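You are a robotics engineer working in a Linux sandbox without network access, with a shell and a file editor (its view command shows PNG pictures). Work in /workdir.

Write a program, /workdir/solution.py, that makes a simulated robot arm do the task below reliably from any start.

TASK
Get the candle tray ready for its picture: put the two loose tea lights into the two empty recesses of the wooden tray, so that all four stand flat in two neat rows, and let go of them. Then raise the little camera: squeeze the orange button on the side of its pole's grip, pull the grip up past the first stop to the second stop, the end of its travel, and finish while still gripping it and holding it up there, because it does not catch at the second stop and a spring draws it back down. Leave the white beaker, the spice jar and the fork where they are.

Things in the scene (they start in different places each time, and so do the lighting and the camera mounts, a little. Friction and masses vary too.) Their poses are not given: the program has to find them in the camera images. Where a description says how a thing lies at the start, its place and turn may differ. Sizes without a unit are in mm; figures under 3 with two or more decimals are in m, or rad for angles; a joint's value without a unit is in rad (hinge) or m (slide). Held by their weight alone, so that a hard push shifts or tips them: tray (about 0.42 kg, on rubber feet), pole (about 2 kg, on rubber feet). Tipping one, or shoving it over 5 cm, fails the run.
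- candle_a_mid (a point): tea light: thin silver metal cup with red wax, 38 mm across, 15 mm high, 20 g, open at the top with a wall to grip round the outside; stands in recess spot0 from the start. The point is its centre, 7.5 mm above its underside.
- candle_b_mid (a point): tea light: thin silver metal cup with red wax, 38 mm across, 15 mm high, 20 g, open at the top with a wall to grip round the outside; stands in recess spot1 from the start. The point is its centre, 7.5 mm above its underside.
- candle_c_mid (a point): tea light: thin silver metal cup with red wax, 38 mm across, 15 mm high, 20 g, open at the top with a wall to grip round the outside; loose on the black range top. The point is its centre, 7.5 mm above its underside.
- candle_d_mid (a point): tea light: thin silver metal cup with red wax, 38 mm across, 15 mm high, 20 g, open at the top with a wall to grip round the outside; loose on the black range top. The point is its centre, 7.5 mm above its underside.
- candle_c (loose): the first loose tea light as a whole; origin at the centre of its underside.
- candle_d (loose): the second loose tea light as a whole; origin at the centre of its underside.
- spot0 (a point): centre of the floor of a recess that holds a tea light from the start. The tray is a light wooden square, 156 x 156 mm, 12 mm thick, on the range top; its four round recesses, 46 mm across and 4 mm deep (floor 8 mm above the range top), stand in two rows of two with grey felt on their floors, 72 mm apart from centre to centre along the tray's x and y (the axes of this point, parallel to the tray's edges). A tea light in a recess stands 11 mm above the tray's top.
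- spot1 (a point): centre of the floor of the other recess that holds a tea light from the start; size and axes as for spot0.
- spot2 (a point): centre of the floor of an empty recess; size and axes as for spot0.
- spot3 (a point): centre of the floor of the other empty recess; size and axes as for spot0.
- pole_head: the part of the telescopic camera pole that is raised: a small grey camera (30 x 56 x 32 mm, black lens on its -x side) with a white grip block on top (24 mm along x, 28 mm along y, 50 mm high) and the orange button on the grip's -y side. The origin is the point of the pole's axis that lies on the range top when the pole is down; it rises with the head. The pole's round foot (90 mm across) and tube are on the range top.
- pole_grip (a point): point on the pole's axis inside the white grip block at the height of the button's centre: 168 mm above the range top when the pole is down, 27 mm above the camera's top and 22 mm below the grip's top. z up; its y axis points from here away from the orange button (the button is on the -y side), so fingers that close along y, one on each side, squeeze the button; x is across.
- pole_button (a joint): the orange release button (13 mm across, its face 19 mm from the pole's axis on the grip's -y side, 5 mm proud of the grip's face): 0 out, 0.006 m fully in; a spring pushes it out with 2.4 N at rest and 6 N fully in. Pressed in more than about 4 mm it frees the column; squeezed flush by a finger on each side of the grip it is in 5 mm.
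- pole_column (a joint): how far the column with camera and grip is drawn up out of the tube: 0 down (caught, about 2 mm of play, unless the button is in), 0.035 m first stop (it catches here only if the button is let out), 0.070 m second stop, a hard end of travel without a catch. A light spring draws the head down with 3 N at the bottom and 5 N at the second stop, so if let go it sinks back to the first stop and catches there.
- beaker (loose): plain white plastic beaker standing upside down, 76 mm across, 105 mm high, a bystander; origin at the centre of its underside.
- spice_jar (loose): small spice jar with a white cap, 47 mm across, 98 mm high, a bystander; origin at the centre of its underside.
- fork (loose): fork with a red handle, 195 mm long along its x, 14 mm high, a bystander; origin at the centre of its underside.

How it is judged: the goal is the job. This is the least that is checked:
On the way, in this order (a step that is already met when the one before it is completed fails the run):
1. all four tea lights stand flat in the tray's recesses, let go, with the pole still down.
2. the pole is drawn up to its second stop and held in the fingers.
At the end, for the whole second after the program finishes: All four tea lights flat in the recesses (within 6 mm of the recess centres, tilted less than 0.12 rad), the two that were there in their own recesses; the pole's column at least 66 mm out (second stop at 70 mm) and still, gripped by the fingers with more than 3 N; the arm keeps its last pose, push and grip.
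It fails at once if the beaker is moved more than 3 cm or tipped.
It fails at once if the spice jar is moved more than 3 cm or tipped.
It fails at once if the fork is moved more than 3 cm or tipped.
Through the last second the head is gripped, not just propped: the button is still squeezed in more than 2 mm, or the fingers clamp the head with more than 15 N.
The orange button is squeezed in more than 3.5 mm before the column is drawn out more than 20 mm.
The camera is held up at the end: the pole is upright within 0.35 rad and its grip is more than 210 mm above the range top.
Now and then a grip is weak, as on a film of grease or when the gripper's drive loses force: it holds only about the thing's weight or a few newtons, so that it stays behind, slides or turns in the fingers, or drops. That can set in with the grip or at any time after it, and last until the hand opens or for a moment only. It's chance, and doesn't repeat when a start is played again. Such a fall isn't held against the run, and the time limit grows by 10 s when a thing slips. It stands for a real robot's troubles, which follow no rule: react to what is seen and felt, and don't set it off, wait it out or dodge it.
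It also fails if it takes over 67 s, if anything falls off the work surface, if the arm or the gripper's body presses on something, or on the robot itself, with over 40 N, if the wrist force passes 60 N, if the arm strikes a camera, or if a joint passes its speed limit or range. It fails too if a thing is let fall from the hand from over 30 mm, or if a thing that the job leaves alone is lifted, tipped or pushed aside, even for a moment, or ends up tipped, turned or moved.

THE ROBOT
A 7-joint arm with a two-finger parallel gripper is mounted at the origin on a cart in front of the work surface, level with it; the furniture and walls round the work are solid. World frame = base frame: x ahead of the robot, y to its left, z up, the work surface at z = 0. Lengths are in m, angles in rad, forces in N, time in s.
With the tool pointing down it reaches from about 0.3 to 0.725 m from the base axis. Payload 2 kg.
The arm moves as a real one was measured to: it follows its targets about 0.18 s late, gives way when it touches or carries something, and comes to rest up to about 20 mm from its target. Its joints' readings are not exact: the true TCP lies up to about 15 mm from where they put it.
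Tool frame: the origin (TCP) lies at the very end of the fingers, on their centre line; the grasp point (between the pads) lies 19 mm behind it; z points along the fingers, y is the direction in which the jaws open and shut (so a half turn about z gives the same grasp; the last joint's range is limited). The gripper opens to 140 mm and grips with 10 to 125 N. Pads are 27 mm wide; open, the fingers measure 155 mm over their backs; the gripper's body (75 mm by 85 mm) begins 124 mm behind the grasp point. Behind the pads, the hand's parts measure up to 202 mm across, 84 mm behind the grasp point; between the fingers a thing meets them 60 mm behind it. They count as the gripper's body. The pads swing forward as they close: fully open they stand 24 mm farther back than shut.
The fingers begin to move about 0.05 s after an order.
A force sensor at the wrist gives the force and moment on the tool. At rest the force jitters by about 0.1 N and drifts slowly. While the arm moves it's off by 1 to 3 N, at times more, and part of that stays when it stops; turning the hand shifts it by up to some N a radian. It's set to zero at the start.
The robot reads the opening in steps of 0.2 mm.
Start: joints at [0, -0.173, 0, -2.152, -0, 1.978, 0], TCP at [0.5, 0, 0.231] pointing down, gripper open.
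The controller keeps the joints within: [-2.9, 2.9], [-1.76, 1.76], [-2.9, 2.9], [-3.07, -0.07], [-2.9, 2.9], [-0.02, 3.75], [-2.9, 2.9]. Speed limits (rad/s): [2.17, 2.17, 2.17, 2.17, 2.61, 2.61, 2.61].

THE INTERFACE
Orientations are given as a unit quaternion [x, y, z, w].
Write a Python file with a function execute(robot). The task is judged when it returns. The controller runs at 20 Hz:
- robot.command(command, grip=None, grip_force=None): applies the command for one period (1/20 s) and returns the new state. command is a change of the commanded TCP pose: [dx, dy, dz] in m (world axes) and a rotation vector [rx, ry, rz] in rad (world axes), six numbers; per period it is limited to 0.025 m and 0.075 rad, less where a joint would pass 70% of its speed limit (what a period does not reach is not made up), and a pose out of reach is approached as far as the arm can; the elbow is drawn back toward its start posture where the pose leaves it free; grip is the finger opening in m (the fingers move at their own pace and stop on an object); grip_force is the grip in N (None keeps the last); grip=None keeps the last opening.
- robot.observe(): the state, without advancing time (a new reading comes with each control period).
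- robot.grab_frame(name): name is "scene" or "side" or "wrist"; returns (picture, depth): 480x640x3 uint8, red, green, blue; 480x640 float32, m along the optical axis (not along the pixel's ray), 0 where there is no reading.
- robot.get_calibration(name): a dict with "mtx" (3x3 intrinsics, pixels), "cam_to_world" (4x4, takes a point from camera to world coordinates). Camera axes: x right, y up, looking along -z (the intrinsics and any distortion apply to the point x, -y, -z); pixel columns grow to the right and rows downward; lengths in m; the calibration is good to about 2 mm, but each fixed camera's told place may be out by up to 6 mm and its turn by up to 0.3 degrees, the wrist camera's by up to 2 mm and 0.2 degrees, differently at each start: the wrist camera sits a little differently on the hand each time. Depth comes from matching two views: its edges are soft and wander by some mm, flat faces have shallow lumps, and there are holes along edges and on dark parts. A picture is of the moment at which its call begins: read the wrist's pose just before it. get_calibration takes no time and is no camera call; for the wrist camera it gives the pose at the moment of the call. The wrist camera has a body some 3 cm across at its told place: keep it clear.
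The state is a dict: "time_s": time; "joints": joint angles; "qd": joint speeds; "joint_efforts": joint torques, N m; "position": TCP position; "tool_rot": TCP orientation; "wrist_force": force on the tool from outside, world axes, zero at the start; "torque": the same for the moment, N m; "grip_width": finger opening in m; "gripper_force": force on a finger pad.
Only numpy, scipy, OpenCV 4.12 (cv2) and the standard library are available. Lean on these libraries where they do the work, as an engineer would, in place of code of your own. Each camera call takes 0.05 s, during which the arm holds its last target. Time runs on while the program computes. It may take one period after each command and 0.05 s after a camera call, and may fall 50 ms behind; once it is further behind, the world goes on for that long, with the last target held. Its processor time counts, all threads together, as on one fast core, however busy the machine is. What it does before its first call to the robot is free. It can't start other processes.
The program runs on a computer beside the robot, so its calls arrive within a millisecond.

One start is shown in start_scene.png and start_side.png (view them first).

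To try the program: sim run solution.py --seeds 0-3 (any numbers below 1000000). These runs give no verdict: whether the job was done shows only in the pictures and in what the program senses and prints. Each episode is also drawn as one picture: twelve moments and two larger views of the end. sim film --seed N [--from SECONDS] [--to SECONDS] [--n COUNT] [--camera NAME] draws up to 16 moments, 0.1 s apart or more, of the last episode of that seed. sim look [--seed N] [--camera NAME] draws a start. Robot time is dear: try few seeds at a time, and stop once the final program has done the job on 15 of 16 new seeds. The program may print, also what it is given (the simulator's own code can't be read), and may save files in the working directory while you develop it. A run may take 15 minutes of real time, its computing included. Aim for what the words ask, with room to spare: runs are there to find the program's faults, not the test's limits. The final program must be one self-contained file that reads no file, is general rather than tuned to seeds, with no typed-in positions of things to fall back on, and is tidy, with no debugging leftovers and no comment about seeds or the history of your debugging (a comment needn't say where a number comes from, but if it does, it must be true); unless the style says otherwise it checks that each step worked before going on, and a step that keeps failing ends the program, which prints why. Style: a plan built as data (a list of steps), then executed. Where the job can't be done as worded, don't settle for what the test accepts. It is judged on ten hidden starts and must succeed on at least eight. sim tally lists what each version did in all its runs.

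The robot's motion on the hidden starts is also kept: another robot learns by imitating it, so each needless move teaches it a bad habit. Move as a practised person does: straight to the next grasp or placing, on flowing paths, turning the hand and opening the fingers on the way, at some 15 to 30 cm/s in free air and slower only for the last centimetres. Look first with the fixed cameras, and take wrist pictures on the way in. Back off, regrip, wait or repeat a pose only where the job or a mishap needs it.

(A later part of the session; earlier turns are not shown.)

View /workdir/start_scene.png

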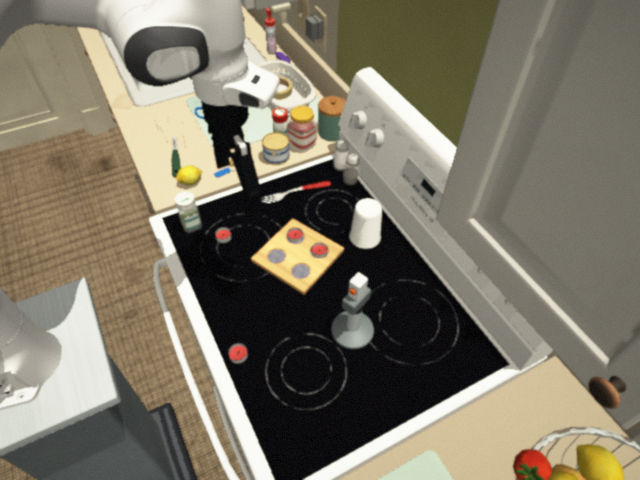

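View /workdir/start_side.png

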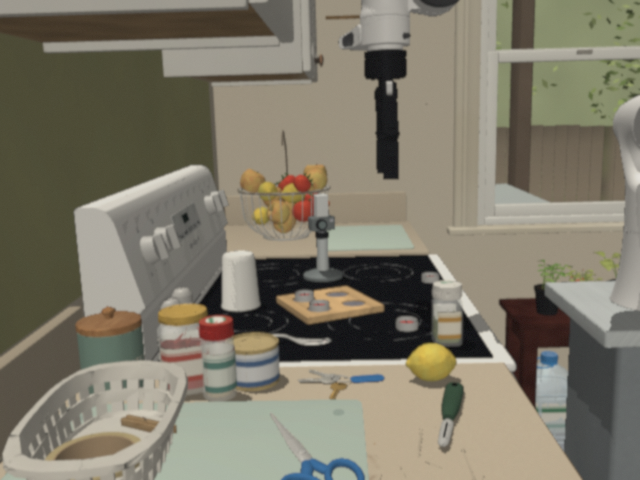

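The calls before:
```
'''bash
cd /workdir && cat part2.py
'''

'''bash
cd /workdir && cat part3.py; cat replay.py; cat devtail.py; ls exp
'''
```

```text


# ------------------------------------------------------------------ free space and paths

def without_specks(mask):
    """A mask with its gaps closed and its tiny patches dropped."""
    joined = cv2.morphologyEx(mask.astype(np.uint8), cv2.MORPH_CLOSE, np.ones((3, 3), np.uint8))
    _, labels, stats, _ = cv2.connectedComponentsWithStats(joined)
    return (joined > 0) & (stats[:, cv2.CC_STAT_AREA] >= 10)[labels]


class Obstacles:
    """Height map of what stands round the arm, and of what hangs over it."""

    CELL, ORIGIN, SHAPE = 0.004, np.array([0.2, -0.7]), (175, 350)
    LEVELS = np.r_[0.0, 0.0175, 0.027, np.arange(0.04, 0.29, 0.015)]
    OVERHEAD_LEVELS = np.arange(0.40, 0.76, 0.025)
    # The least height that counts, on bright and on dark things.
    NOISE = {"wrist": (0.0, 0.005), "scene": (0.0, 0.012), "side": (0.035, 0.035)}

    def __init__(self):
        self.height = np.zeros(self.SHAPE, np.float32)
        self.overhead = np.full(self.SHAPE, np.inf, np.float32)
        self._distances = {}

    def _cells(self, xy):
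        index = ((xy - self.ORIGIN) / self.CELL).astype(int)
        return index[..., 0].clip(0, self.SHAPE[0] - 1), index[..., 1].clip(0, self.SHAPE[1] - 1)

    def add(self, view):
        """Take in a picture."""
        u, v = view.pixels(2 if view.name != "wrist" else 3)
        jump = cv2.morphologyEx(view.depth, cv2.MORPH_GRADIENT, np.ones((3, 3), np.uint8))
        sound = (view.depth[v, u] > 0) & (jump[v, u] < 0.025 * view.depth[v, u])
        u, v = u[sound], v[sound]
        points = view.points(u, v)
        in_reach = (length(points[:, :2]) < 0.9) & (points[:, 0] > self.ORIGIN[0]) & (points[:, 2] > -0.02)
        keep = in_reach & ~on_robot(view, points)
        u, v, points = u[keep], v[keep], points[keep]
        z = points[:, 2]
        hanging = z > 0.35
        np.minimum.at(self.overhead, self._cells(points[hanging, :2]), z[hanging].astype(np.float32))
        # Flat things such as the fork's tines show better as bright patches than by their height.
        size = int(0.005 * view.mtx[0, 0] / np.median(view.depth[v, u])) * 2 + 1
        bright = cv2.blur((view.rgb[..., 0] > 85).astype(np.float32), (size, size))[v, u] > 0.4
        z = np.where(z > np.where(bright, *self.NOISE[view.name]), np.maximum(z, 0.01), 0)
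        seen = np.full(self.SHAPE, -1.0, np.float32)
        np.maximum.at(seen, self._cells(points[~hanging, :2]), z[~hanging].astype(np.float32))
        if view.name == "wrist":   # its view of low things is the best there is
            self.height[(seen >= 0) & (self.height < 0.03)] = 0
        self.height = np.maximum(self.height, seen)
        self._distances.clear()

    def paint(self, outline, height):
        """Set the height within a convex outline, unless something tall stands there."""
        mask = np.zeros(self.SHAPE, np.uint8)
        cv2.fillConvexPoly(mask, np.stack(self._cells(outline)[::-1], -1).astype(np.int32), 1)
        self.height[(mask > 0) & (self.height < 0.045)] = height
        self._distances.clear()

    def _room(self, levels, xy, overhead=False):
        """Sideways distance from places to whatever reaches past the level given for each."""
        rows, columns = self._cells(xy)
        room = np.empty(levels.shape)
        for level in np.unique(levels):
            if (level, overhead) not in self._distances:
                if overhead:
                    blocked = self.overhead < self.OVERHEAD_LEVELS[level]
                else:
                    blocked = self.height > self.LEVELS[max(level, 1)]
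                    if level == 0:
                        blocked |= without_specks(self.height > 0)
                self._distances[level, overhead] = cv2.distanceTransform(np.uint8(~blocked), cv2.DIST_L2, 3)
            chosen = levels == level
            room[chosen] = self._distances[level, overhead][rows[chosen], columns[chosen]]
        return self.CELL * (room - 0.5)

    def shortfall(self, poses, shape, margin, headroom):
        """Sum of squares of what the hand lacks of a sideways margin, for each pose.

        Whatever comes within `headroom` of the underside of a part counts as being beside it.
        """
        x, y, z, yaw = np.moveaxis(poses, -1, 0)[..., None]
        c, s = np.cos(yaw), np.sin(yaw)
        lack = 0.0
        for discs, overhead in zip(shape, (False, True)):
            ahead, left, radius, up = discs.T
            centres = np.stack([x + c * ahead - s * left, y + s * ahead + c * left], -1)
            if overhead:
                levels = np.searchsorted(self.OVERHEAD_LEVELS[:-1], z + up)
            else:
                levels = np.searchsorted(self.LEVELS, z + up - np.asarray(headroom)[..., None]).clip(1) - 1
            room = self._room(levels, centres, overhead) - radius
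            lack += (np.maximum(np.asarray(margin)[..., None] - room, 0) ** 2).sum(-1)
        return lack


def hand_shape(opening, camera, lean=0.0, carrying=False):
    """Level discs [ahead, left, radius, up] from the TCP that cover the hand from below and above.

    The lower set takes in the camera's line of sight, the upper set the wrist and the lug on it.
    """
    lower = [[0, 0, 0.03, 0.075], [*camera, 0.03, 0.195],
             [*(0.35 * camera), 0.012, 0.08], [*(0.7 * camera), 0.02, 0.17]]
    for side in (-1, 1):
        lower += [[x, side * (opening / 2 + 0.004), 0.006, 0.0] for x in (-0.009, 0.009)]
        lower += [[0, side * (opening / 2 + 0.015), 0.022, 0.06], [0, side * 0.035, 0.04, 0.115]]
    if carrying:
        lower.append([0, 0, CANDLE_RADIUS, -CANDLE_TIP_HEIGHT])
    upper = [[0, 0, 0.047, up] for up in (0.23, 0.32, 0.41)]
    upper += [[0.042, -0.042, 0.035, 0.27], [*camera, 0.025, 0.245]]
    shape = np.array(lower), np.array(upper)
    for discs in shape:
        discs[:, [0, 3]] = discs[:, [0, 3]] @ turn(lean).T
    return shape


def arch_basis(samples):
    """Weights of the nine control points of a quadratic spline, at even steps along it."""
    return BSpline.design_matrix(np.linspace(0, 7, samples), np.r_[0, 0, 0:8, 7, 7].astype(float), 2).toarray()


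def plan_path(obstacles, shape, start, goal, lift, drop, bounds=None):
    """The shortest clear arch that leaves straight up by `lift` and comes straight down by `drop`.

    If `bounds` is given, as a rectangle's pose and half sizes, the arch keeps well within it.
    """
    span = goal[:2] - start[:2]
    if not lift and length(span) < 0.012:
        share = np.linspace(0, 1, 60)
        path = start + ease(2 * share)[:, None] * (goal - start)
        path[:, 2] = start[2] + share * (goal[2] - start[2])
        return path

    # Candidate splines differ in their height at either end, their slant and their sideways bow.
    aside = turn(np.pi / 2) @ span / max(length(span), 1e-6)
    leave, arrive = start[2] + 1.3 * lift, goal[2] + 1.3 * drop
    heights = np.array([0.075, 0.11, 0.15, 0.20, 0.25, 0.29])
    firsts = np.r_[leave + 0.5 * lift, heights[heights > (leave + 0.02 if lift else 0.1)]]
    lasts = np.r_[arrive + 0.025, heights[heights > arrive + 0.045]]
    first, last, slant, bow = (a.ravel() for a in np.meshgrid(
        firsts, lasts, [0.0, 0.2], [0, 0.05, -0.05, 0.11, -0.11, 0.18, -0.18]))
    zero = np.zeros_like(first)
    along = np.c_[zero, zero, zero, slant, zero + 0.5, 1 - slant, zero + 1, zero + 1, zero + 1]
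    across = bow[:, None] * [0, 0, 0, 0.6, 1, 0.6, 0, 0, 0]
    z = np.c_[zero + start[2], zero + start[2] + 0.7 * lift, zero + leave, first, (first + last) / 2, last,
              zero + arrive, zero + goal[2] + 0.7 * drop, zero + goal[2]]
    controls = np.dstack([start[:2] + along[..., None] * span + across[..., None] * aside, z])

    def poses(controls, samples):
        points = arch_basis(samples) @ controls
        run = np.cumsum(length(np.diff(points, axis=-2, prepend=points[..., :1, :])), -1)
        share = ease((run - lift) / np.maximum(run[..., -1:] - lift - drop, 1e-3))
        return np.concatenate([points, (start[3] + share * (goal[3] - start[3]))[..., None]], -1), run

    # Test the shortest first, until the cheapest of all is one that has been tested.
    paths, runs = poses(controls, 36)
    cost, tested = runs[:, -1].copy(), np.zeros(len(runs), bool)
    while not tested[cost.argmin()]:
        batch = np.argsort(np.where(tested, np.inf, cost))[:24]
        batch = batch[~tested[batch]]
        xy = paths[batch, :, :2]
        from_ends = np.minimum(length(xy - start[:2]), length(xy - goal[:2]))
        lack = obstacles.shortfall(paths[batch], shape, np.minimum(0.008 + 0.5 * from_ends, 0.03),
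                                   np.minimum(0.7 * from_ends, 0.025))
        if bounds:
            lack += 0.05 * np.maximum(box_distance(xy, *bounds) + 0.04, 0) ** 2
        cost[batch] += 2e4 * (lack * (from_ends > 0.002) * np.gradient(runs[batch], axis=1)).sum(1)
        tested[batch] = True
    return poses(controls[cost.argmin()], 120)[0]


def speed_profile(path):
    """The distinct poses of a path, the distance along it (turning counted in) and the speed at each."""
    weights = [1, 1, 1, SPEED / TURN_SPEED]
    path = path[np.r_[True, length(np.diff(path, axis=0) * weights) > 1e-6]]
    run = np.r_[0, np.cumsum(length(np.diff(path, axis=0) * weights))]
    speed = np.minimum(SPEED, LANDING_SPEED + 2.6 * (run[-1] - run))
    if len(path) > 2:
        bend = length(np.gradient(np.gradient(path[:, :3], run, axis=0), run, axis=0))
        speed = np.minimum(speed, np.maximum(np.sqrt(ACCELERATION / (bend + 1e-6)), 0.1))
    closing = run > max(run[-1] - 0.1, run[-1] / 2)
    speed[closing] = np.minimum.accumulate(speed[closing])
    for i in range(len(run) - 2, -1, -1):
        speed[i] = min(speed[i], np.sqrt(speed[i + 1] ** 2 + 2 * ACCELERATION * (run[i + 1] - run[i])))
    return path, run, speed


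# ------------------------------------------------------------------ the arm

LINKS = ((0, 0.333, 0), (0, 0, -1), (0, 0.316, 1), (0.0825, 0, 1),   # a, d and twist in quarter turns
         (-0.0825, 0.384, -1), (0, 0, 1), (0.088, 0, 1))
TO_FLANGE, TO_TCP = 0.107, 0.351
JOINT_STIFFNESS = np.array([40, 30, 50, 25, 35, 25, 10])
FLANGE_STIFFNESS = np.array([400, 400, 400, 15, 15, 15])
JOINT_FRICTION = np.array([0.6, 1.0, 0.75, 0.95, 0.9, 0.75, 0.48])   # N m


def jacobians(joints):
    """The arm's Jacobians at the flange and at the TCP."""
    rot, origin, axes, origins = np.eye(3), np.zeros(3), [], []
    for (a, d, twist), angle in zip(LINKS, joints):
        origin = origin + a * rot[:, 0]
        rot = rot.copy()
        rot[:, 1:] = rot[:, 1:] @ turn(twist * np.pi / 2)
        rot[:, :2] = rot[:, :2] @ turn(angle)
        origin = origin + d * rot[:, 2]
        axes.append(rot[:, 2])
        origins.append(origin)
    return [np.hstack([np.cross(axes, origin + reach * rot[:, 2] - np.array(origins)), axes]).T
            for reach in (TO_FLANGE, TO_TCP)]


class Arm:
    """Makes the hand follow levelled poses in spite of the arm's lag, friction and joint errors.

    Inside, a pose is six numbers as the robot reads them: position, tilt about x and y, and yaw.
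    The arm acts like a damped spring drawn toward its command, so the command runs ahead of the
    wanted motion by what damping, inertia and friction take; light feedback does the rest.
    """

    SMOOTHING, DELAY, DRAG, INERTIA = 0.06, 0.08, 0.10, 0.008   # s, s, s, s^2
    GAIN = np.array([0.5, 0.5, 0.5, 0.0, 0.0, 0.2])
    DAMPING = np.array([0.075, 0.075, 0.075, 0.0, 0.0, 0.0])
    INTEGRAL = np.array([1.5, 1.5, 1.5, 0.7, 0.7, 1.5])
    CATCH_UP, CREEP = 4.0, 0.014   # 1/s; joint speed at which most of the friction is made up
    DOWN = Rotation.from_rotvec([np.pi, 0, 0])

    def __init__(self, robot):
        self.robot, self.state = robot, robot.observe()
        self.opening, self.grip_force = self.state["grip_width"], CANDLE_FORCE
        self.levelling = np.zeros(3)   # tilt about the radial and tangential axes, and rise
        self.measured_levelling = np.zeros(3)
        self.reading = self._read(0.0)
        self.commanded = self.reading.copy()
        self.smoothed = [self.reading.copy(), self.reading.copy()]
        self.history = [(self.state["time_s"] - PERIOD, self.reading.copy())]
        self.error, self.push, self.friction = np.zeros(6), np.zeros(6), np.zeros(7)
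        self.target = self.pose
        self.load = 0.0                # weight that the hand is to bear
        self.lean = self.leant = 0.0   # backward about the jaws' axis: wanted, and reached so far
        self.usual_force = self.force  # running mean, against which a touch is felt

    @property
    def force(self):
        return np.array(self.state["wrist_force"])

    @property
    def width(self):
        return self.state["grip_width"]

    @property
    def pose(self):
        return self.reading[[0, 1, 2, 5]] + [0, 0, self.levelling[2], 0]

    def _read(self, last_yaw):
        axes = Rotation.from_quat(self.state["tool_rot"]).as_matrix()
        yaw = last_yaw + wrap(np.arctan2(axes[1, 0], axes[0, 0]) - last_yaw, 2 * np.pi)
        return np.array([*self.state["position"], axes[1, 2], -axes[0, 2], yaw])

    def _rotation(self, pose):
        return Rotation.from_rotvec([pose[3], pose[4], 0]) * Rotation.from_rotvec([0, 0, pose[5]]) * self.DOWN

    def _take(self, state):
        self.state = state
        self.reading = self._read(self.reading[5])

    def look(self):
        """Take a wrist picture; the range top in it tells how the arm's readings are tilted."""
        view = View(self.robot, "wrist")
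        self.measured_levelling = np.r_[view.tilt[:2] @ turn(np.arctan2(view.tcp[1], view.tcp[0])), view.rise]
        return view

    def interval(self):
        """Time since the last command was given."""
        return float(np.clip(self.robot.observe()["time_s"] - self.history[-1][0], PERIOD, 3 * PERIOD))

    def _effort_offset(self, twist, flange, tcp):
        """How far the command must run ahead to bear the load and move the hand with this twist."""
        speeds = self.state["qd"] + np.linalg.pinv(tcp) @ (twist - tcp @ self.state["qd"])
        self.friction += 0.7 * (JOINT_FRICTION * np.tanh(speeds / self.CREEP) - self.friction)
        stiffness = np.diag(JOINT_STIFFNESS) + flange.T * FLANGE_STIFFNESS @ flange
        return tcp @ np.linalg.solve(stiffness, self.friction + tcp[2] * self.load)

    def follow(self, pose, yielding=False, look_next=False):
        """Head for a pose for one period. A yielding arm does not fight what holds it off."""
        dt = self.interval()
        self._take(self.robot.observe())
        now = self.state["time_s"]
        self.target = np.array(pose)
        self.levelling += 0.25 * (self.measured_levelling - self.levelling)
        tilt = turn(np.arctan2(pose[1], pose[0])) @ self.levelling[:2]
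        self.leant += np.clip(self.lean - self.leant, -0.3 * dt, 0.3 * dt)
        tilt += turn(pose[3]) @ [0, self.leant]
        aim = np.array([pose[0], pose[1], pose[2] - self.levelling[2], -tilt[0], -tilt[1], pose[3]])

        first, wanted = self.smoothed
        before = (first - wanted) / self.SMOOTHING
        first += (aim - first) * dt / (dt + self.SMOOTHING)
        wanted += (first - wanted) * dt / (dt + self.SMOOTHING)
        velocity = (first - wanted) / self.SMOOTHING
        acceleration = (velocity - before) / dt
        self.history = self.history[-4:] + [(now, wanted.copy())]
        times, poses = zip(*self.history)
        expected = [np.interp(now - self.DELAY - PERIOD, times, column) for column in np.transpose(poses)]
        error = expected - self.reading

        # A picture holds the command for a second period, so aim at the middle of the two.
        command = wanted + (self.DRAG + look_next * PERIOD / 2) * velocity + self.INERTIA * acceleration
        flange, tcp = jacobians(self.state["joints"])
        if yielding:
            command += self._effort_offset(velocity, flange, tcp) + self.push
        else:
            calm = 1 / (1 + (length(velocity[:3]) / 0.06) ** 2)
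            self.push = (self.push + calm * self.INTEGRAL * PERIOD * error).clip(-0.04, 0.04)
            command += self._effort_offset(velocity + 0.05 * acceleration + self.CATCH_UP * error, flange, tcp)
            command += self.push + self.GAIN * error + self.DAMPING * (error - self.error) / dt
        self.error = error
        self._send(command, tcp)

    def _send(self, command, jacobian):
        """Step toward a command, within what the controller allows in one period."""
        step = command - self.commanded
        step[3:] /= max(1, length(step[3:]) / 0.073)
        step /= max(1, length(step[:3]) / 0.024, abs(np.linalg.pinv(jacobian) @ step).max() / 0.068)
        spin = self._rotation(self.commanded + step) * self._rotation(self.commanded).inv()
        self.commanded = self.commanded + step
        self.usual_force = self.usual_force + 0.1 * (self.force - self.usual_force)
        self._take(self.robot.command([*step[:3], *spin.as_rotvec()],
                                      grip=self.opening, grip_force=self.grip_force))

    def stay(self, seconds, yielding=False):
        for _ in range(round(seconds / PERIOD)):
            self.follow(self.target, yielding)

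    def brake(self):
        """Cut a move short, without turning back or sinking any further."""
        self.target = (self.target + self.pose) / 2
        self.target[2] = max(self.target[2], self.pose[2])

    def open_fingers(self):
        """Wait for the fingers to reach the opening asked for."""
        for _ in range(12):
            self.follow(self.target, yielding=True)
            if self.width > self.opening - 0.003:
                break
```

```text


# ------------------------------------------------------------------ the job

class Job:
    """What is known of the scene, and the actions that the plan is made of."""

    def __init__(self, robot):
        self.robot, self.arm = robot, Arm(robot)
        self.obstacles = Obstacles()
        self.range_top = None                 # its rectangle: pose and half sizes
        self.tray = self.pole = None
        self.camera = None                    # the wrist camera's place, ahead and left of the TCP
        self.sight_error = np.zeros(2)        # how far ahead and left of the truth it sees things
        self.fixed_offset = np.zeros(2)       # from the fixed cameras' places to the arm's
        self.filled, self.loose = set(), []   # recesses with a tea light; the other tea lights
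        self.counted = 0                      # tea lights found so far
        self.last_place = self.arm.pose[:2]   # where a missing tea light was last known to be
        self.recess = None                    # where the tea light in the hand is to go
        self.unloaded = 0.0                   # upward wrist force read before gripping the pole
        self.on_pole = self.raised = False

    # -- looking

    def survey(self):
        """Find the tray, the pole and the tea lights, and map what is in the way."""
        scene, side, wrist = View(self.robot, "scene"), View(self.robot, "side"), self.arm.look()
        self.camera = (wrist.eye - wrist.tcp)[:2] @ turn(wrist.yaw)
        outline = cv2.convexHull(scene.floor.astype(np.float32))[:, 0]
        woods = list(blobs(tray_wood(scene, scene.window(outline, [TRAY_TOP])), 300))
        if woods:
            middle = scene.on_plane(*max(woods, key=lambda b: len(b[0])), TRAY_TOP).mean(0)
            self.tray = find_tray(scene, middle, 0.04, np.arange(15) * np.pi / 30)
        if self.tray is None:
            raise StepFailed("the tray is not to be seen")
        closer = find_tray(wrist, self.tray[:2], 0.035, [self.tray[2]])
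        if closer is not None:
            self.fixed_offset, self.tray = closer[:2] - self.tray[:2], closer
        scene.shift(self.fixed_offset)
        side.shift(self.fixed_offset)
        centre, size, degrees = cv2.minAreaRect(scene.floor.astype(np.float32))
        self.range_top = (np.array([*centre, np.radians(degrees)]), np.array(size) / 2)

        scores = [wax_score(scene, xy) + wax_score(wrist, xy) for xy in recess_places(self.tray)]
        self.filled = set(np.argsort(scores)[2:].tolist())
        self.loose = [c for c in self.candles_in([wrist, scene]) if box_distance(c.xy, self.tray, TRAY_HALF) > 0]
        for view in (side, scene, wrist):
            self.obstacles.add(view)
        self.paint_known()
        self.pole = self.spot_pole(scene) or self.spot_pole(wrist)
        if self.pole is None:
            raise StepFailed("the pole is not to be seen")

    def spot_pole(self, view):
        """The pole is the only thing within reach on the range top that is as high as its grip."""
        points = view.points(*view.pixels(2))
        tall = (abs(points[:, 2] - GRIP_TOP + 0.015) < 0.02) & (length(points[:, :2]) < 0.76)
        places = points[tall & ~on_robot(view, points) & (box_distance(points[:, :2], *self.range_top) < 0), :2]
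        return find_pole(view, np.median(places, axis=0), 0.02) if len(places) > 10 else None

    def candles_in(self, views):
        """The tea lights on the range top, each as the first view that shows it has it."""
        candles = []
        for view in views:
            region = np.ones(view.depth.shape, np.uint8)
            candles += [c for c in find_candles(view, region)
                        if c.base < 0.035 and box_distance(c.xy, *self.range_top) < 0.03
                        and all(length(c.xy - other.xy) > 0.025 for other in candles)]
        return candles

    def paint_known(self):
        """Put the tray and the tea lights into the height map at their true sizes."""
        self.obstacles.paint(box_corners(self.tray, TRAY_HALF + 0.004), TRAY_TOP)
        for i in self.filled:
            self.obstacles.paint(circle(recess_places(self.tray)[i], CANDLE_RADIUS), RECESS_FLOOR + CANDLE_HEIGHT)
        for candle in self.loose:
            self.obstacles.paint(circle(candle.xy, CANDLE_RADIUS), candle.base + CANDLE_HEIGHT)

    def already_seated(self, candle):
        places = recess_places(self.tray)
        return candle.base < TRAY_TOP + 0.004 and any(length(places[i] - candle.xy) < 0.025 for i in self.filled)

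    def take_stock(self, candle):
        """Count a tea light as seated if it is plainly flat in a recess, or else as loose."""
        if self.already_seated(candle):
            return
        gaps = length(recess_places(self.tray) - candle.xy)
        recess = int(gaps.argmin())
        self.loose = [c for c in self.loose if length(c.xy - candle.xy) > 0.025]
        if candle.close_up and gaps[recess] < 0.005 and candle.base < RECESS_FLOOR + 0.0008:
            self.filled.add(recess)
        else:
            self.loose.append(candle)

    def look_round(self):
        """Look for tea lights that have been hidden so far, or have got away."""
        wrist, scene = self.arm.look(), View(self.robot, "scene")
        scene.shift(self.fixed_offset)
        tray = find_tray(wrist, self.tray[:2], LOOK_RADIUS, [self.tray[2]])
        self.tray = self.tray if tray is None else tray
        for candle in self.candles_in([wrist, scene]):
            self.take_stock(candle)
        self.paint_known()

    # -- moving

    def best_yaw(self, place, opening, choices=None, near=None):
        """The yaw with the least turning that keeps the hand clear of things at a place."""
        near = self.arm.target[3] if near is None else near
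        yaws = near + np.arange(-30, 31) * np.pi / 30 if choices is None else choices
        yaws = yaws[abs(yaws - np.arctan2(place[1], place[0])) < 2.5]   # the last joint's range
        poses = np.c_[np.tile(place, (len(yaws), 1)), yaws]
        lack = self.obstacles.shortfall(poses, hand_shape(opening, self.camera), 0.018, -0.006)
        return yaws[np.argmin(abs(yaws - near) + 0.5 * abs(wrap(self.pole.yaw - yaws, np.pi)) + 8e3 * lack)]

    def best_lean(self, grasp):
        """The least lean of the hand that keeps the wrist clear overhead while the pole is raised."""
        raised = grasp + [0, 0, GRIP_TOP + COLUMN_TRAVEL + 0.015 - self.pole.top, 0]

        def cost(lean):
            shape = hand_shape(POLE_OPENING, self.camera, lean)
            return abs(lean) + 3e3 * self.obstacles.shortfall(raised[None], shape, 0.025, 0.0)[0]

        return min(np.arange(-3, 4) * 0.1, key=cost)

    def lift_toward(self, goal, clear):
        """How far to go straight up so that the fingertips are at the height `clear` or more."""
        away = goal - self.arm.target
        astride = length(away[:2]) < 0.008 and abs(away[3]) < 0.15 and self.recess is None
        return 0.0 if astride or self.arm.target[2] > clear + 0.02 else max(clear - self.arm.target[2], 0.018)

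    def travel(self, goal, lift, drop=0.0, look=None, gate=0.0, tolerance=0.005):
        """Move the hand to a goal along a clear arch; returns how far off it ends.

        `look(view, goal)` corrects the goal from the wrist pictures taken on the way in, or gives
        None. The hand passes the height `gate` above the goal only if it is on course within
        `tolerance`, and stops early if it touches down on something.
        """
        arm, carrying = self.arm, self.recess is not None
        shape = hand_shape(2 * CANDLE_RADIUS if carrying else arm.opening, self.camera, arm.lean, carrying)
        bounds = self.range_top if carrying else None
        path, run, limit = speed_profile(plan_path(self.obstacles, shape, arm.target, goal, lift, drop, bounds))
        looks = [gate + d for d in LOOK_DISTANCES] if look else []
        planned, shift, sighted = goal, np.zeros(4), not look
        gone = speed = waited = touch = 0.0
        while True:
            dt, left = arm.interval() if gone else PERIOD, run[-1] - gone
            to_shift = goal - planned - shift
            allowed = tolerance * (1 + waited)
            on_course = sighted and length(arm.error[:2] + to_shift[:2]) < allowed and abs(to_shift[3]) < 0.1
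            speed = min(speed + ACCELERATION * dt, np.interp(gone, run, limit))
            if not on_course and (left > gate - 0.001 or not sighted):
                speed = min(speed, 8 * max(left - gate, 0))
            gone = min(gone + speed * dt, run[-1])
            waited += dt * (speed < 0.01 or left == 0)
            if gone >= lift:
                shift += (0.4 * to_shift).clip(-0.6 * TURN_SPEED * dt, 0.6 * TURN_SPEED * dt)
            due = bool(looks) and gone >= lift and left < looks[0]
            arm.follow([np.interp(gone, run, column) for column in path.T] + shift, look_next=due)

            if carrying and not self.holds_candle():
                arm.brake()
                raise StepFailed("the tea light slipped out of the fingers")
            jolt = arm.force - arm.usual_force
            landing = left < drop and arm.pose[2] - goal[2] < max(gate + 0.01, 0.02)
            touch = touch + jolt[2] if landing and jolt[2] > 3 else 0.0
            if touch > 7:
                arm.target[2] = arm.pose[2]
                return arm.pose - goal
            if length(jolt) > 12:
                arm.target = arm.pose
                raise StepFailed("the hand ran into something")
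            if due:
                looks = [d for d in looks if d < left - 0.02]
                better = look(arm.look(), goal)
                if better is not None:
                    goal, sighted = better, len(looks) <= 1
                elif not looks and not sighted:
                    looks = [gate + 0.005]
            off = arm.pose - goal
            if left == 0 and sighted and length(off[:2]) < allowed and abs(off[2]) < 0.0012 * (1 + 2 * waited):
                return off
            if waited > 1.2:
                raise StepFailed("the hand could not line up" if sighted else "the goal is not where it was seen")

    def holds_candle(self):
        return CANDLE_READINGS[0] < self.arm.width < CANDLE_READINGS[1]

    def squeeze(self, width, force):
        """Close the fingers on a thing of this width, slowly for the last millimetres."""
        arm = self.arm
        arm.grip_force = force
        for opening in width + np.array([0.010, 0.005, 0.0, -0.005]):
            arm.opening = opening
            arm.follow(arm.target, yielding=True)
        arm.opening = 0.0
        for _ in range(8):
            before = arm.width
            arm.follow(arm.target, yielding=True)
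            if abs(arm.width - before) < 0.0003 and arm.state["gripper_force"] > 0.5 * force:
                break

    # -- the tea lights

    def missing(self):
        """Whether the tea light that is needed next, or one that was found before, is out of sight."""
        wanted = min(4, max(self.counted, len(self.filled) + 1))
        return len(self.filled) + len(self.loose) < wanted

    def search(self):
        """Look for a missing tea light from where the hand is, then from higher up."""
        self.look_round()
        for xy in (self.last_place, self.tray[:2] + [0, 0.13], self.tray[:2] - [0, 0.13]):
            if not self.missing():
                return
            place = np.array([*xy, GRIP_TOP + 0.04])
            goal = np.r_[place, self.best_yaw(place, CANDLE_OPENING)]
            self.travel(goal, self.lift_toward(goal, LOW_CLEAR))
            self.look_round()
        if self.missing():
            raise NoUseRetrying("a tea light is nowhere to be seen with its wax up")

    def next_pair(self):
        """The loose tea light and the empty recess that make the shortest way through the job."""
        places = recess_places(self.tray)
        empty = [i for i in range(4) if i not in self.filled]

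        def way(order):
            stops = [xy for candle, recess in zip(*order) for xy in (candle.xy, places[recess])]
            off_tray = box_distance(stops[0], self.tray, TRAY_HALF) > 0   # one that lies on it comes first
            return off_tray, length(np.diff([self.arm.target[:2], *stops, self.pole.xy], axis=0)).sum()

        candles, recesses = min(product(permutations(self.loose), permutations(empty)), key=way)
        return candles[0], recesses[0]

    def pick_candle(self):
        """Grip the next loose tea light round its wall, after a search if one is missing."""
        arm = self.arm
        arm.opening = CANDLE_OPENING
        if self.missing():
            self.search()
            return
        self.counted = len(self.filled) + len(self.loose)
        candle, recess = self.next_pair()
        self.loose = [c for c in self.loose if c is not candle]
        self.last_place = candle.xy

        def grasp(yaw):
            return np.r_[candle.xy - turn(yaw) @ self.sight_error, max(candle.base, 0) + CANDLE_TIP_HEIGHT, yaw]

        def clear_grasp(yaw):
            self.paint_known()
            self.obstacles.paint(circle(candle.xy, CANDLE_RADIUS + 0.007), 0.0)
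            return grasp(self.best_yaw(grasp(yaw)[:3], CANDLE_OPENING, near=yaw))

        def look(view, goal):
            nonlocal candle
            seen = candle_near(view, candle.xy, LOOK_RADIUS, candle.base)
            if seen is None or self.already_seated(seen):
                return None
            candle = seen
            if length(view.tcp - goal[:3]) < 0.07:   # too late to choose another yaw
                return grasp(goal[3])
            self.obstacles.add(view)
            return clear_grasp(goal[3])

        goal = clear_grasp(arm.target[3])
        off = self.travel(goal, self.lift_toward(goal, LOW_CLEAR), 0.03, look, gate=0.012)
        if off[2] > 0.006:
            raise StepFailed("the fingers landed on something beside the tea light")
        self.squeeze(2 * CANDLE_RADIUS, CANDLE_FORCE)
        if not self.holds_candle():
            raise StepFailed(f"the fingers closed to {arm.width * 1000:.0f} mm, not on the tea light")
        if arm.state["gripper_force"] < 0.4 * CANDLE_FORCE:
            raise StepFailed("the fingers have too little force on the tea light")
        self.recess = recess

    def place_candle(self):
        """Set the tea light down in its recess, let go and see that it stands flat."""
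        arm, recess = self.arm, self.recess
        in_hand, hang = np.zeros(2), CANDLE_TIP_HEIGHT   # its place in the hand, and under the TCP

        def over_recess(yaw):
            xy = recess_places(self.tray)[recess] - turn(yaw) @ in_hand
            return np.r_[xy, RECESS_FLOOR + hang - 0.0005, yaw]

        def look(view, goal):
            nonlocal in_hand, hang
            held = candle_near(view, view.tcp[:2], 0.015, view.tcp[2] - hang)
            if held is not None and view.tcp[2] - held.base < CANDLE_HEIGHT:
                in_hand, hang = (held.xy - view.tcp[:2]) @ turn(view.yaw), view.tcp[2] - held.base
                self.sight_error[1] = np.clip(in_hand[1], -0.003, 0.003)   # the fingers centre it
            tray = find_tray(view, self.tray[:2], LOOK_RADIUS, [self.tray[2]])
            if tray is None:
                return None
            self.tray = tray
            return over_recess(goal[3])

        goal = over_recess(self.best_yaw(over_recess(0)[:3], CANDLE_OPENING))
        off = self.travel(goal, self.lift_toward(goal, LOW_CLEAR), 0.025, look, gate=0.005, tolerance=0.002)
        if off[2] > 0.02:
            raise StepFailed("something is in the way above the recess")
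        self.let_go()
        candle = candle_near(arm.look(), arm.pose[:2], LOOK_RADIUS, RECESS_FLOOR)
        if candle is not None:
            self.take_stock(candle)
            self.paint_known()
        if recess not in self.filled:
            raise StepFailed("the tea light does not stand flat in its recess")

    def let_go(self):
        self.arm.opening, self.recess, self.last_place = CANDLE_OPENING, None, self.arm.pose[:2]
        self.arm.open_fingers()

    def recover_candle(self):
        """Stop and, unless the tea light is still held, open the fingers and see where it is."""
        held = self.recess is not None and self.holds_candle()
        if not held:
            self.let_go()
        self.arm.stay(0.15, yielding=True)
        if not held:
            self.look_round()

    # -- the pole

    def grip_pole(self):
        """Come down astride the grip block and squeeze it, one finger on the button."""
        arm = self.arm
        arm.opening = POLE_OPENING

        def grasp(near):
            place = np.array([*self.pole.xy, self.pole.top - POLE_TIP_DEPTH])
            yaw = near + wrap(self.pole.yaw - near, np.pi)
            return np.r_[place[:2] - turn(yaw) @ self.sight_error, place[2], yaw]

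        def look(view, goal):
            pole = find_pole(view, self.pole.xy, LOOK_RADIUS, self.pole.yaw)
            if pole is None:
                return None
            self.pole = pole
            return grasp(goal[3])

        goal = grasp(arm.target[3])
        goal = grasp(self.best_yaw(goal[:3], POLE_OPENING, goal[3] + np.pi * np.array([-1, 0, 1])))
        arm.lean = self.best_lean(goal)
        beside = length((goal - arm.target)[:2]) < 0.05
        lift = self.lift_toward(goal, self.pole.top + 0.01 if beside else LOW_CLEAR)
        off = self.travel(goal, lift, POLE_TIP_DEPTH + 0.017, look, gate=POLE_TIP_DEPTH, tolerance=0.006)
        if off[2] > 0.006:
            raise StepFailed("the fingers landed on the pole's head")
        self.unloaded = arm.usual_force[2]
        self.squeeze(2 * GRIP_HALF[1] + 0.005, POLE_FORCE)
        self.check_button()
        self.on_pole = True

    def check_button(self):
        """With the button flush, the fingers stand no more than the grip's own width apart."""
        if not POLE_READINGS[0] < self.arm.width < POLE_READINGS[1]:
            raise StepFailed(f"the fingers are {self.arm.width * 1000:.1f} mm apart, not squeezing the button")
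        if self.arm.state["gripper_force"] < 0.4 * POLE_FORCE:
            raise StepFailed("the fingers have too little force on the grip")

    def raise_pole(self):
        """Pull up until the end stop is felt, then see that the head is up and firmly held."""
        arm = self.arm
        start, to_go = arm.pose, GRIP_TOP + COLUMN_TRAVEL - self.pole.top
        gone = speed = 0.0
        pulls = []
        while True:
            speed = min(speed + ACCELERATION * PERIOD, 0.16, 0.015 + 3 * max(to_go - gone, 0))
            gone += speed * PERIOD
            arm.load = min(arm.load + 2, POLE_LOAD)
            arm.follow(start + [0, 0, gone, 0])
            self.check_button()
            risen, pull = arm.pose[2] - start[2], self.unloaded - arm.force[2]
            if risen > 0.008 and max([pull, *pulls[-1:]]) < 0.4 * POLE_LOAD:
                raise StepFailed("the head does not come along: the grip slides in the fingers")
            if risen < to_go - 0.004:
                if min([pull, *pulls[-1:]]) > POLE_LOAD + 8:
                    raise StepFailed("the column is caught short of the second stop")
                pulls.append(pull)
            elif pull > np.median(pulls[-6:]) + STOP_PULL:
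                break
            if gone > to_go + 0.025:
                raise StepFailed("the end stop was not felt where it should be")
        arm.stay(0.3, yielding=True)
        view = arm.look()
        top = grip_top(view, *head_pixels(view, view.tcp[:2], 0.0))
        self.check_button()
        if top is None or top < GRIP_TOP + COLUMN_TRAVEL - 0.003:
            raise StepFailed("the head is not at the second stop")
        if top - view.tcp[2] < POLE_TIP_DEPTH - 0.007:
            raise StepFailed("the fingers have slid up the grip")
        if self.unloaded - arm.force[2] < 0.6 * POLE_LOAD:
            raise StepFailed("the fingers no longer bear the head")
        self.raised = True

    def recover_pole(self):
        """Bring the head down until the pole carries it, let go and see where it is."""
        arm = self.arm
        carried = self.on_pole and arm.width > GRIP_HALF[1] and arm.force[2] < self.unloaded - 2
        arm.load = POLE_LOAD / 2 if carried else 0.0
        arm.target = arm.pose
        arm.stay(0.15, yielding=True)
        lowest = GRIP_TOP - POLE_TIP_DEPTH
        while carried and arm.pose[2] > lowest + 0.003 and arm.target[2] > lowest - 0.02:
            arm.follow(arm.target - [0, 0, 0.004, 0])
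            carried = arm.force[2] < self.unloaded + 3
        arm.target, arm.load = arm.pose, 0.0
        self.on_pole, arm.opening = False, POLE_OPENING
        arm.open_fingers()
        arm.stay(0.1, yielding=True)
        self.pole = find_pole(arm.look(), self.pole.xy, LOOK_RADIUS, self.pole.yaw) or self.pole


# ------------------------------------------------------------------ the plan

@dataclass
class Step:
    """An action, the test of whether it is (still) done, and what to do after it fails."""

    name: str
    act: Callable
    done: Callable
    recover: Callable = lambda: None


def make_plan(job):
    plan = [Step("survey the range top", job.survey, lambda: job.pole is not None)]
    for count, which in ((3, "first"), (4, "second")):
        plan += [Step(f"pick up the {which} tea light", job.pick_candle,
                      lambda n=count: len(job.filled) >= n or job.recess is not None, job.recover_candle),
                 Step(f"set the {which} tea light in its recess", job.place_candle,
                      lambda n=count: len(job.filled) >= n, job.recover_candle)]
    plan += [Step("grip the pole by its button", job.grip_pole, lambda: job.on_pole, job.recover_pole),
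             Step("draw the pole up to its second stop", job.raise_pole, lambda: job.raised, job.recover_pole)]
    return plan


def run_plan(plan):
    """Carry out the first step that is not done, until all are or one has failed too often."""
    failures = Counter()
    while step := next((s for s in plan if not s.done()), None):
        try:
            step.act()
        except StepFailed as why:
            failures[step.name] += 1
            print(f"Failed to {step.name}: {why}.")
            with suppress(StepFailed):
                step.recover()
            if failures[step.name] == MAX_TRIES or isinstance(why, NoUseRetrying):
                print(f"Giving up after {failures[step.name]} failed tries to {step.name}.")
                return
    print("Done: four tea lights stand in the tray and the camera is held at the second stop.")


def execute(robot):
    run_plan(make_plan(Job(robot)))
import pickle,sys,numpy as np,cv2
from solution import *
class Replay:
    def __init__(s,tag): s.d=pickle.load(open('exp/r_%s.pkl'%tag,'rb'));s.i=s.k=0;s.st=s.d['pics'][0][1]
    def observe(s): return s.st
    def get_calibration(s,n): return s.d['pics'][s.k][2]
    def grab_frame(s,n):
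        p=s.d['pics'][s.k];s.k+=1;s.st=dict(s.st,time_s=s.st['time_s']+.05);return p[3]
    def command(s,c,**k): s.st=s.d['log'][s.i][0];s.i+=1;return s.st
if __name__=='__main__':
    r=Replay(sys.argv[1]);j=Job(r);T=[];f=Job.best_yaw
    def by(self,place,o,choices=None,near=None):
        y=f(self,place,o,choices,near);H=self.obstacles.height;im=cv2.applyColorMap((np.sqrt(H.clip(0,.2)/.2)*255).astype(np.uint8),cv2.COLORMAP_JET);im[H==0]=0
        a,b=self.obstacles._cells(place[:2]);im=cv2.resize(im[a-40:a+40,b-40:b+40],None,fx=4,fy=4,interpolation=0);cv2.putText(im,'%.2f y%.2f'%(r.st['time_s'],y),(5,15),0,.5,(255,255,255));T.append(im);return y
    Job.best_yaw=by
    try: run_plan(make_plan(j))
    except IndexError: pass
    while len(T)%5: T.append(0*T[0])
    cv2.imwrite('v.png',np.vstack([np.hstack(T[i:i+5]) for i in range(0,len(T),5)]))

import pickle, time, traceback
class Rec:
    def __init__(s,r): s.r=r;s.log=[];s.pics=[];s.ev=[];s.job=None
    def observe(s): return s.r.observe()
    def get_calibration(s,n): s.c=s.r.get_calibration(n);return s.c
    def grab_frame(s,n):
        st=s.r.observe();f=s.r.grab_frame(n);s.pics.append((n,st,s.c,f));return f
    def command(s,c,**k):
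        st=s.r.command(c,**k);a=s.job.arm;s.log.append((st,np.array(c),k,a.target.copy(),a.pose,a.error.copy(),a.commanded.copy()));return st
def _trace(rec,name,fmt):
    f=globals()[name]
    def g(*a,**k):
        t=time.process_time();r=f(*a,**k);rec.ev.append('%.2f   %s %s (%.0f ms)'%(rec.observe()['time_s'],name,fmt(r),(time.process_time()-t)*1e3));return r
    globals()[name]=g
def _meth(rec,name):
    f=getattr(Job,name)
    def g(self,*a,**k):
        rec.ev.append('%.2f %s %s'%(rec.observe()['time_s'],name,np.round(a[0]*1000,1) if name=='travel' else ''))
        try: r=f(self,*a,**k)
        except StepFailed as e: rec.ev.append('%.2f FAIL %s %s'%(rec.observe()['time_s'],name,e));raise
        if r is not None: rec.ev.append('%.2f   arrived off %s at %s'%(rec.observe()['time_s'],np.round(r*1000,1),np.round(self.arm.pose*1000,1)))
        return r
    setattr(Job,name,g)
def execute(robot):
    np.set_printoptions(suppress=True,precision=1,linewidth=200)
    rec=Rec(robot);job=rec.job=Job(rec)
    _trace(rec,'candle_near',lambda c:c and '%s b%.1f'%(c.xy*1000,c.base*1000));_trace(rec,'find_tray',lambda t:None if t is None else t*1000)
    _trace(rec,'find_pole',lambda p:p and '%s yaw %.1f top %.1f'%(p.xy*1000,np.degrees(wrap(p.yaw+1,np.pi)-1),p.top*1000));_trace(rec,'plan_path',lambda p:'apex %.0f len %.0f'%(p[:,2].max()*1000,length(np.diff(p[:,:3],axis=0)).sum()*1000))
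    for n in 'survey travel pick_candle place_candle grip_pole raise_pole recover_candle recover_pole look_round'.split(): _meth(rec,n)
    try: run_plan(make_plan(job))
    except Exception: print(traceback.format_exc())
    for i in range(20): st=robot.command(np.zeros(6))
    v=View(robot,'wrist');top=grip_top(v,*head_pixels(v,v.tcp[:2],0.))
    print('after 1 s: top',top and round(top*1000,1),'dz %.2f'%((st['position'][2]-job.arm.state['position'][2])*1000),'F',st['wrist_force'],'w %.1f f %.1f'%(st['grip_width']*1000,st['gripper_force']),'lean',job.arm.lean)
    tag='%03d_%03d'%(abs(job.tray[0])*1000,abs(job.pole.xy[1])*1000)
    print('tag',tag,'end %.2f'%robot.observe()['time_s'],'sight',job.sight_error*1000)
    pickle.dump(dict(log=rec.log,pics=[(n,a,c,(f[0],f[1].astype(np.float16))) for n,a,c,f in rec.pics[:40]],ev=rec.ev,height=job.obstacles.height,over=job.obstacles.overhead),open('/workdir/exp/r_%s.pkl'%tag,'wb'))
e1.pkl
r_508_237.pkl
r_511_373.pkl
r_572_252.pkl
r_610_289.pkl
r_615_242.pkl
r_640_347.pkl
```

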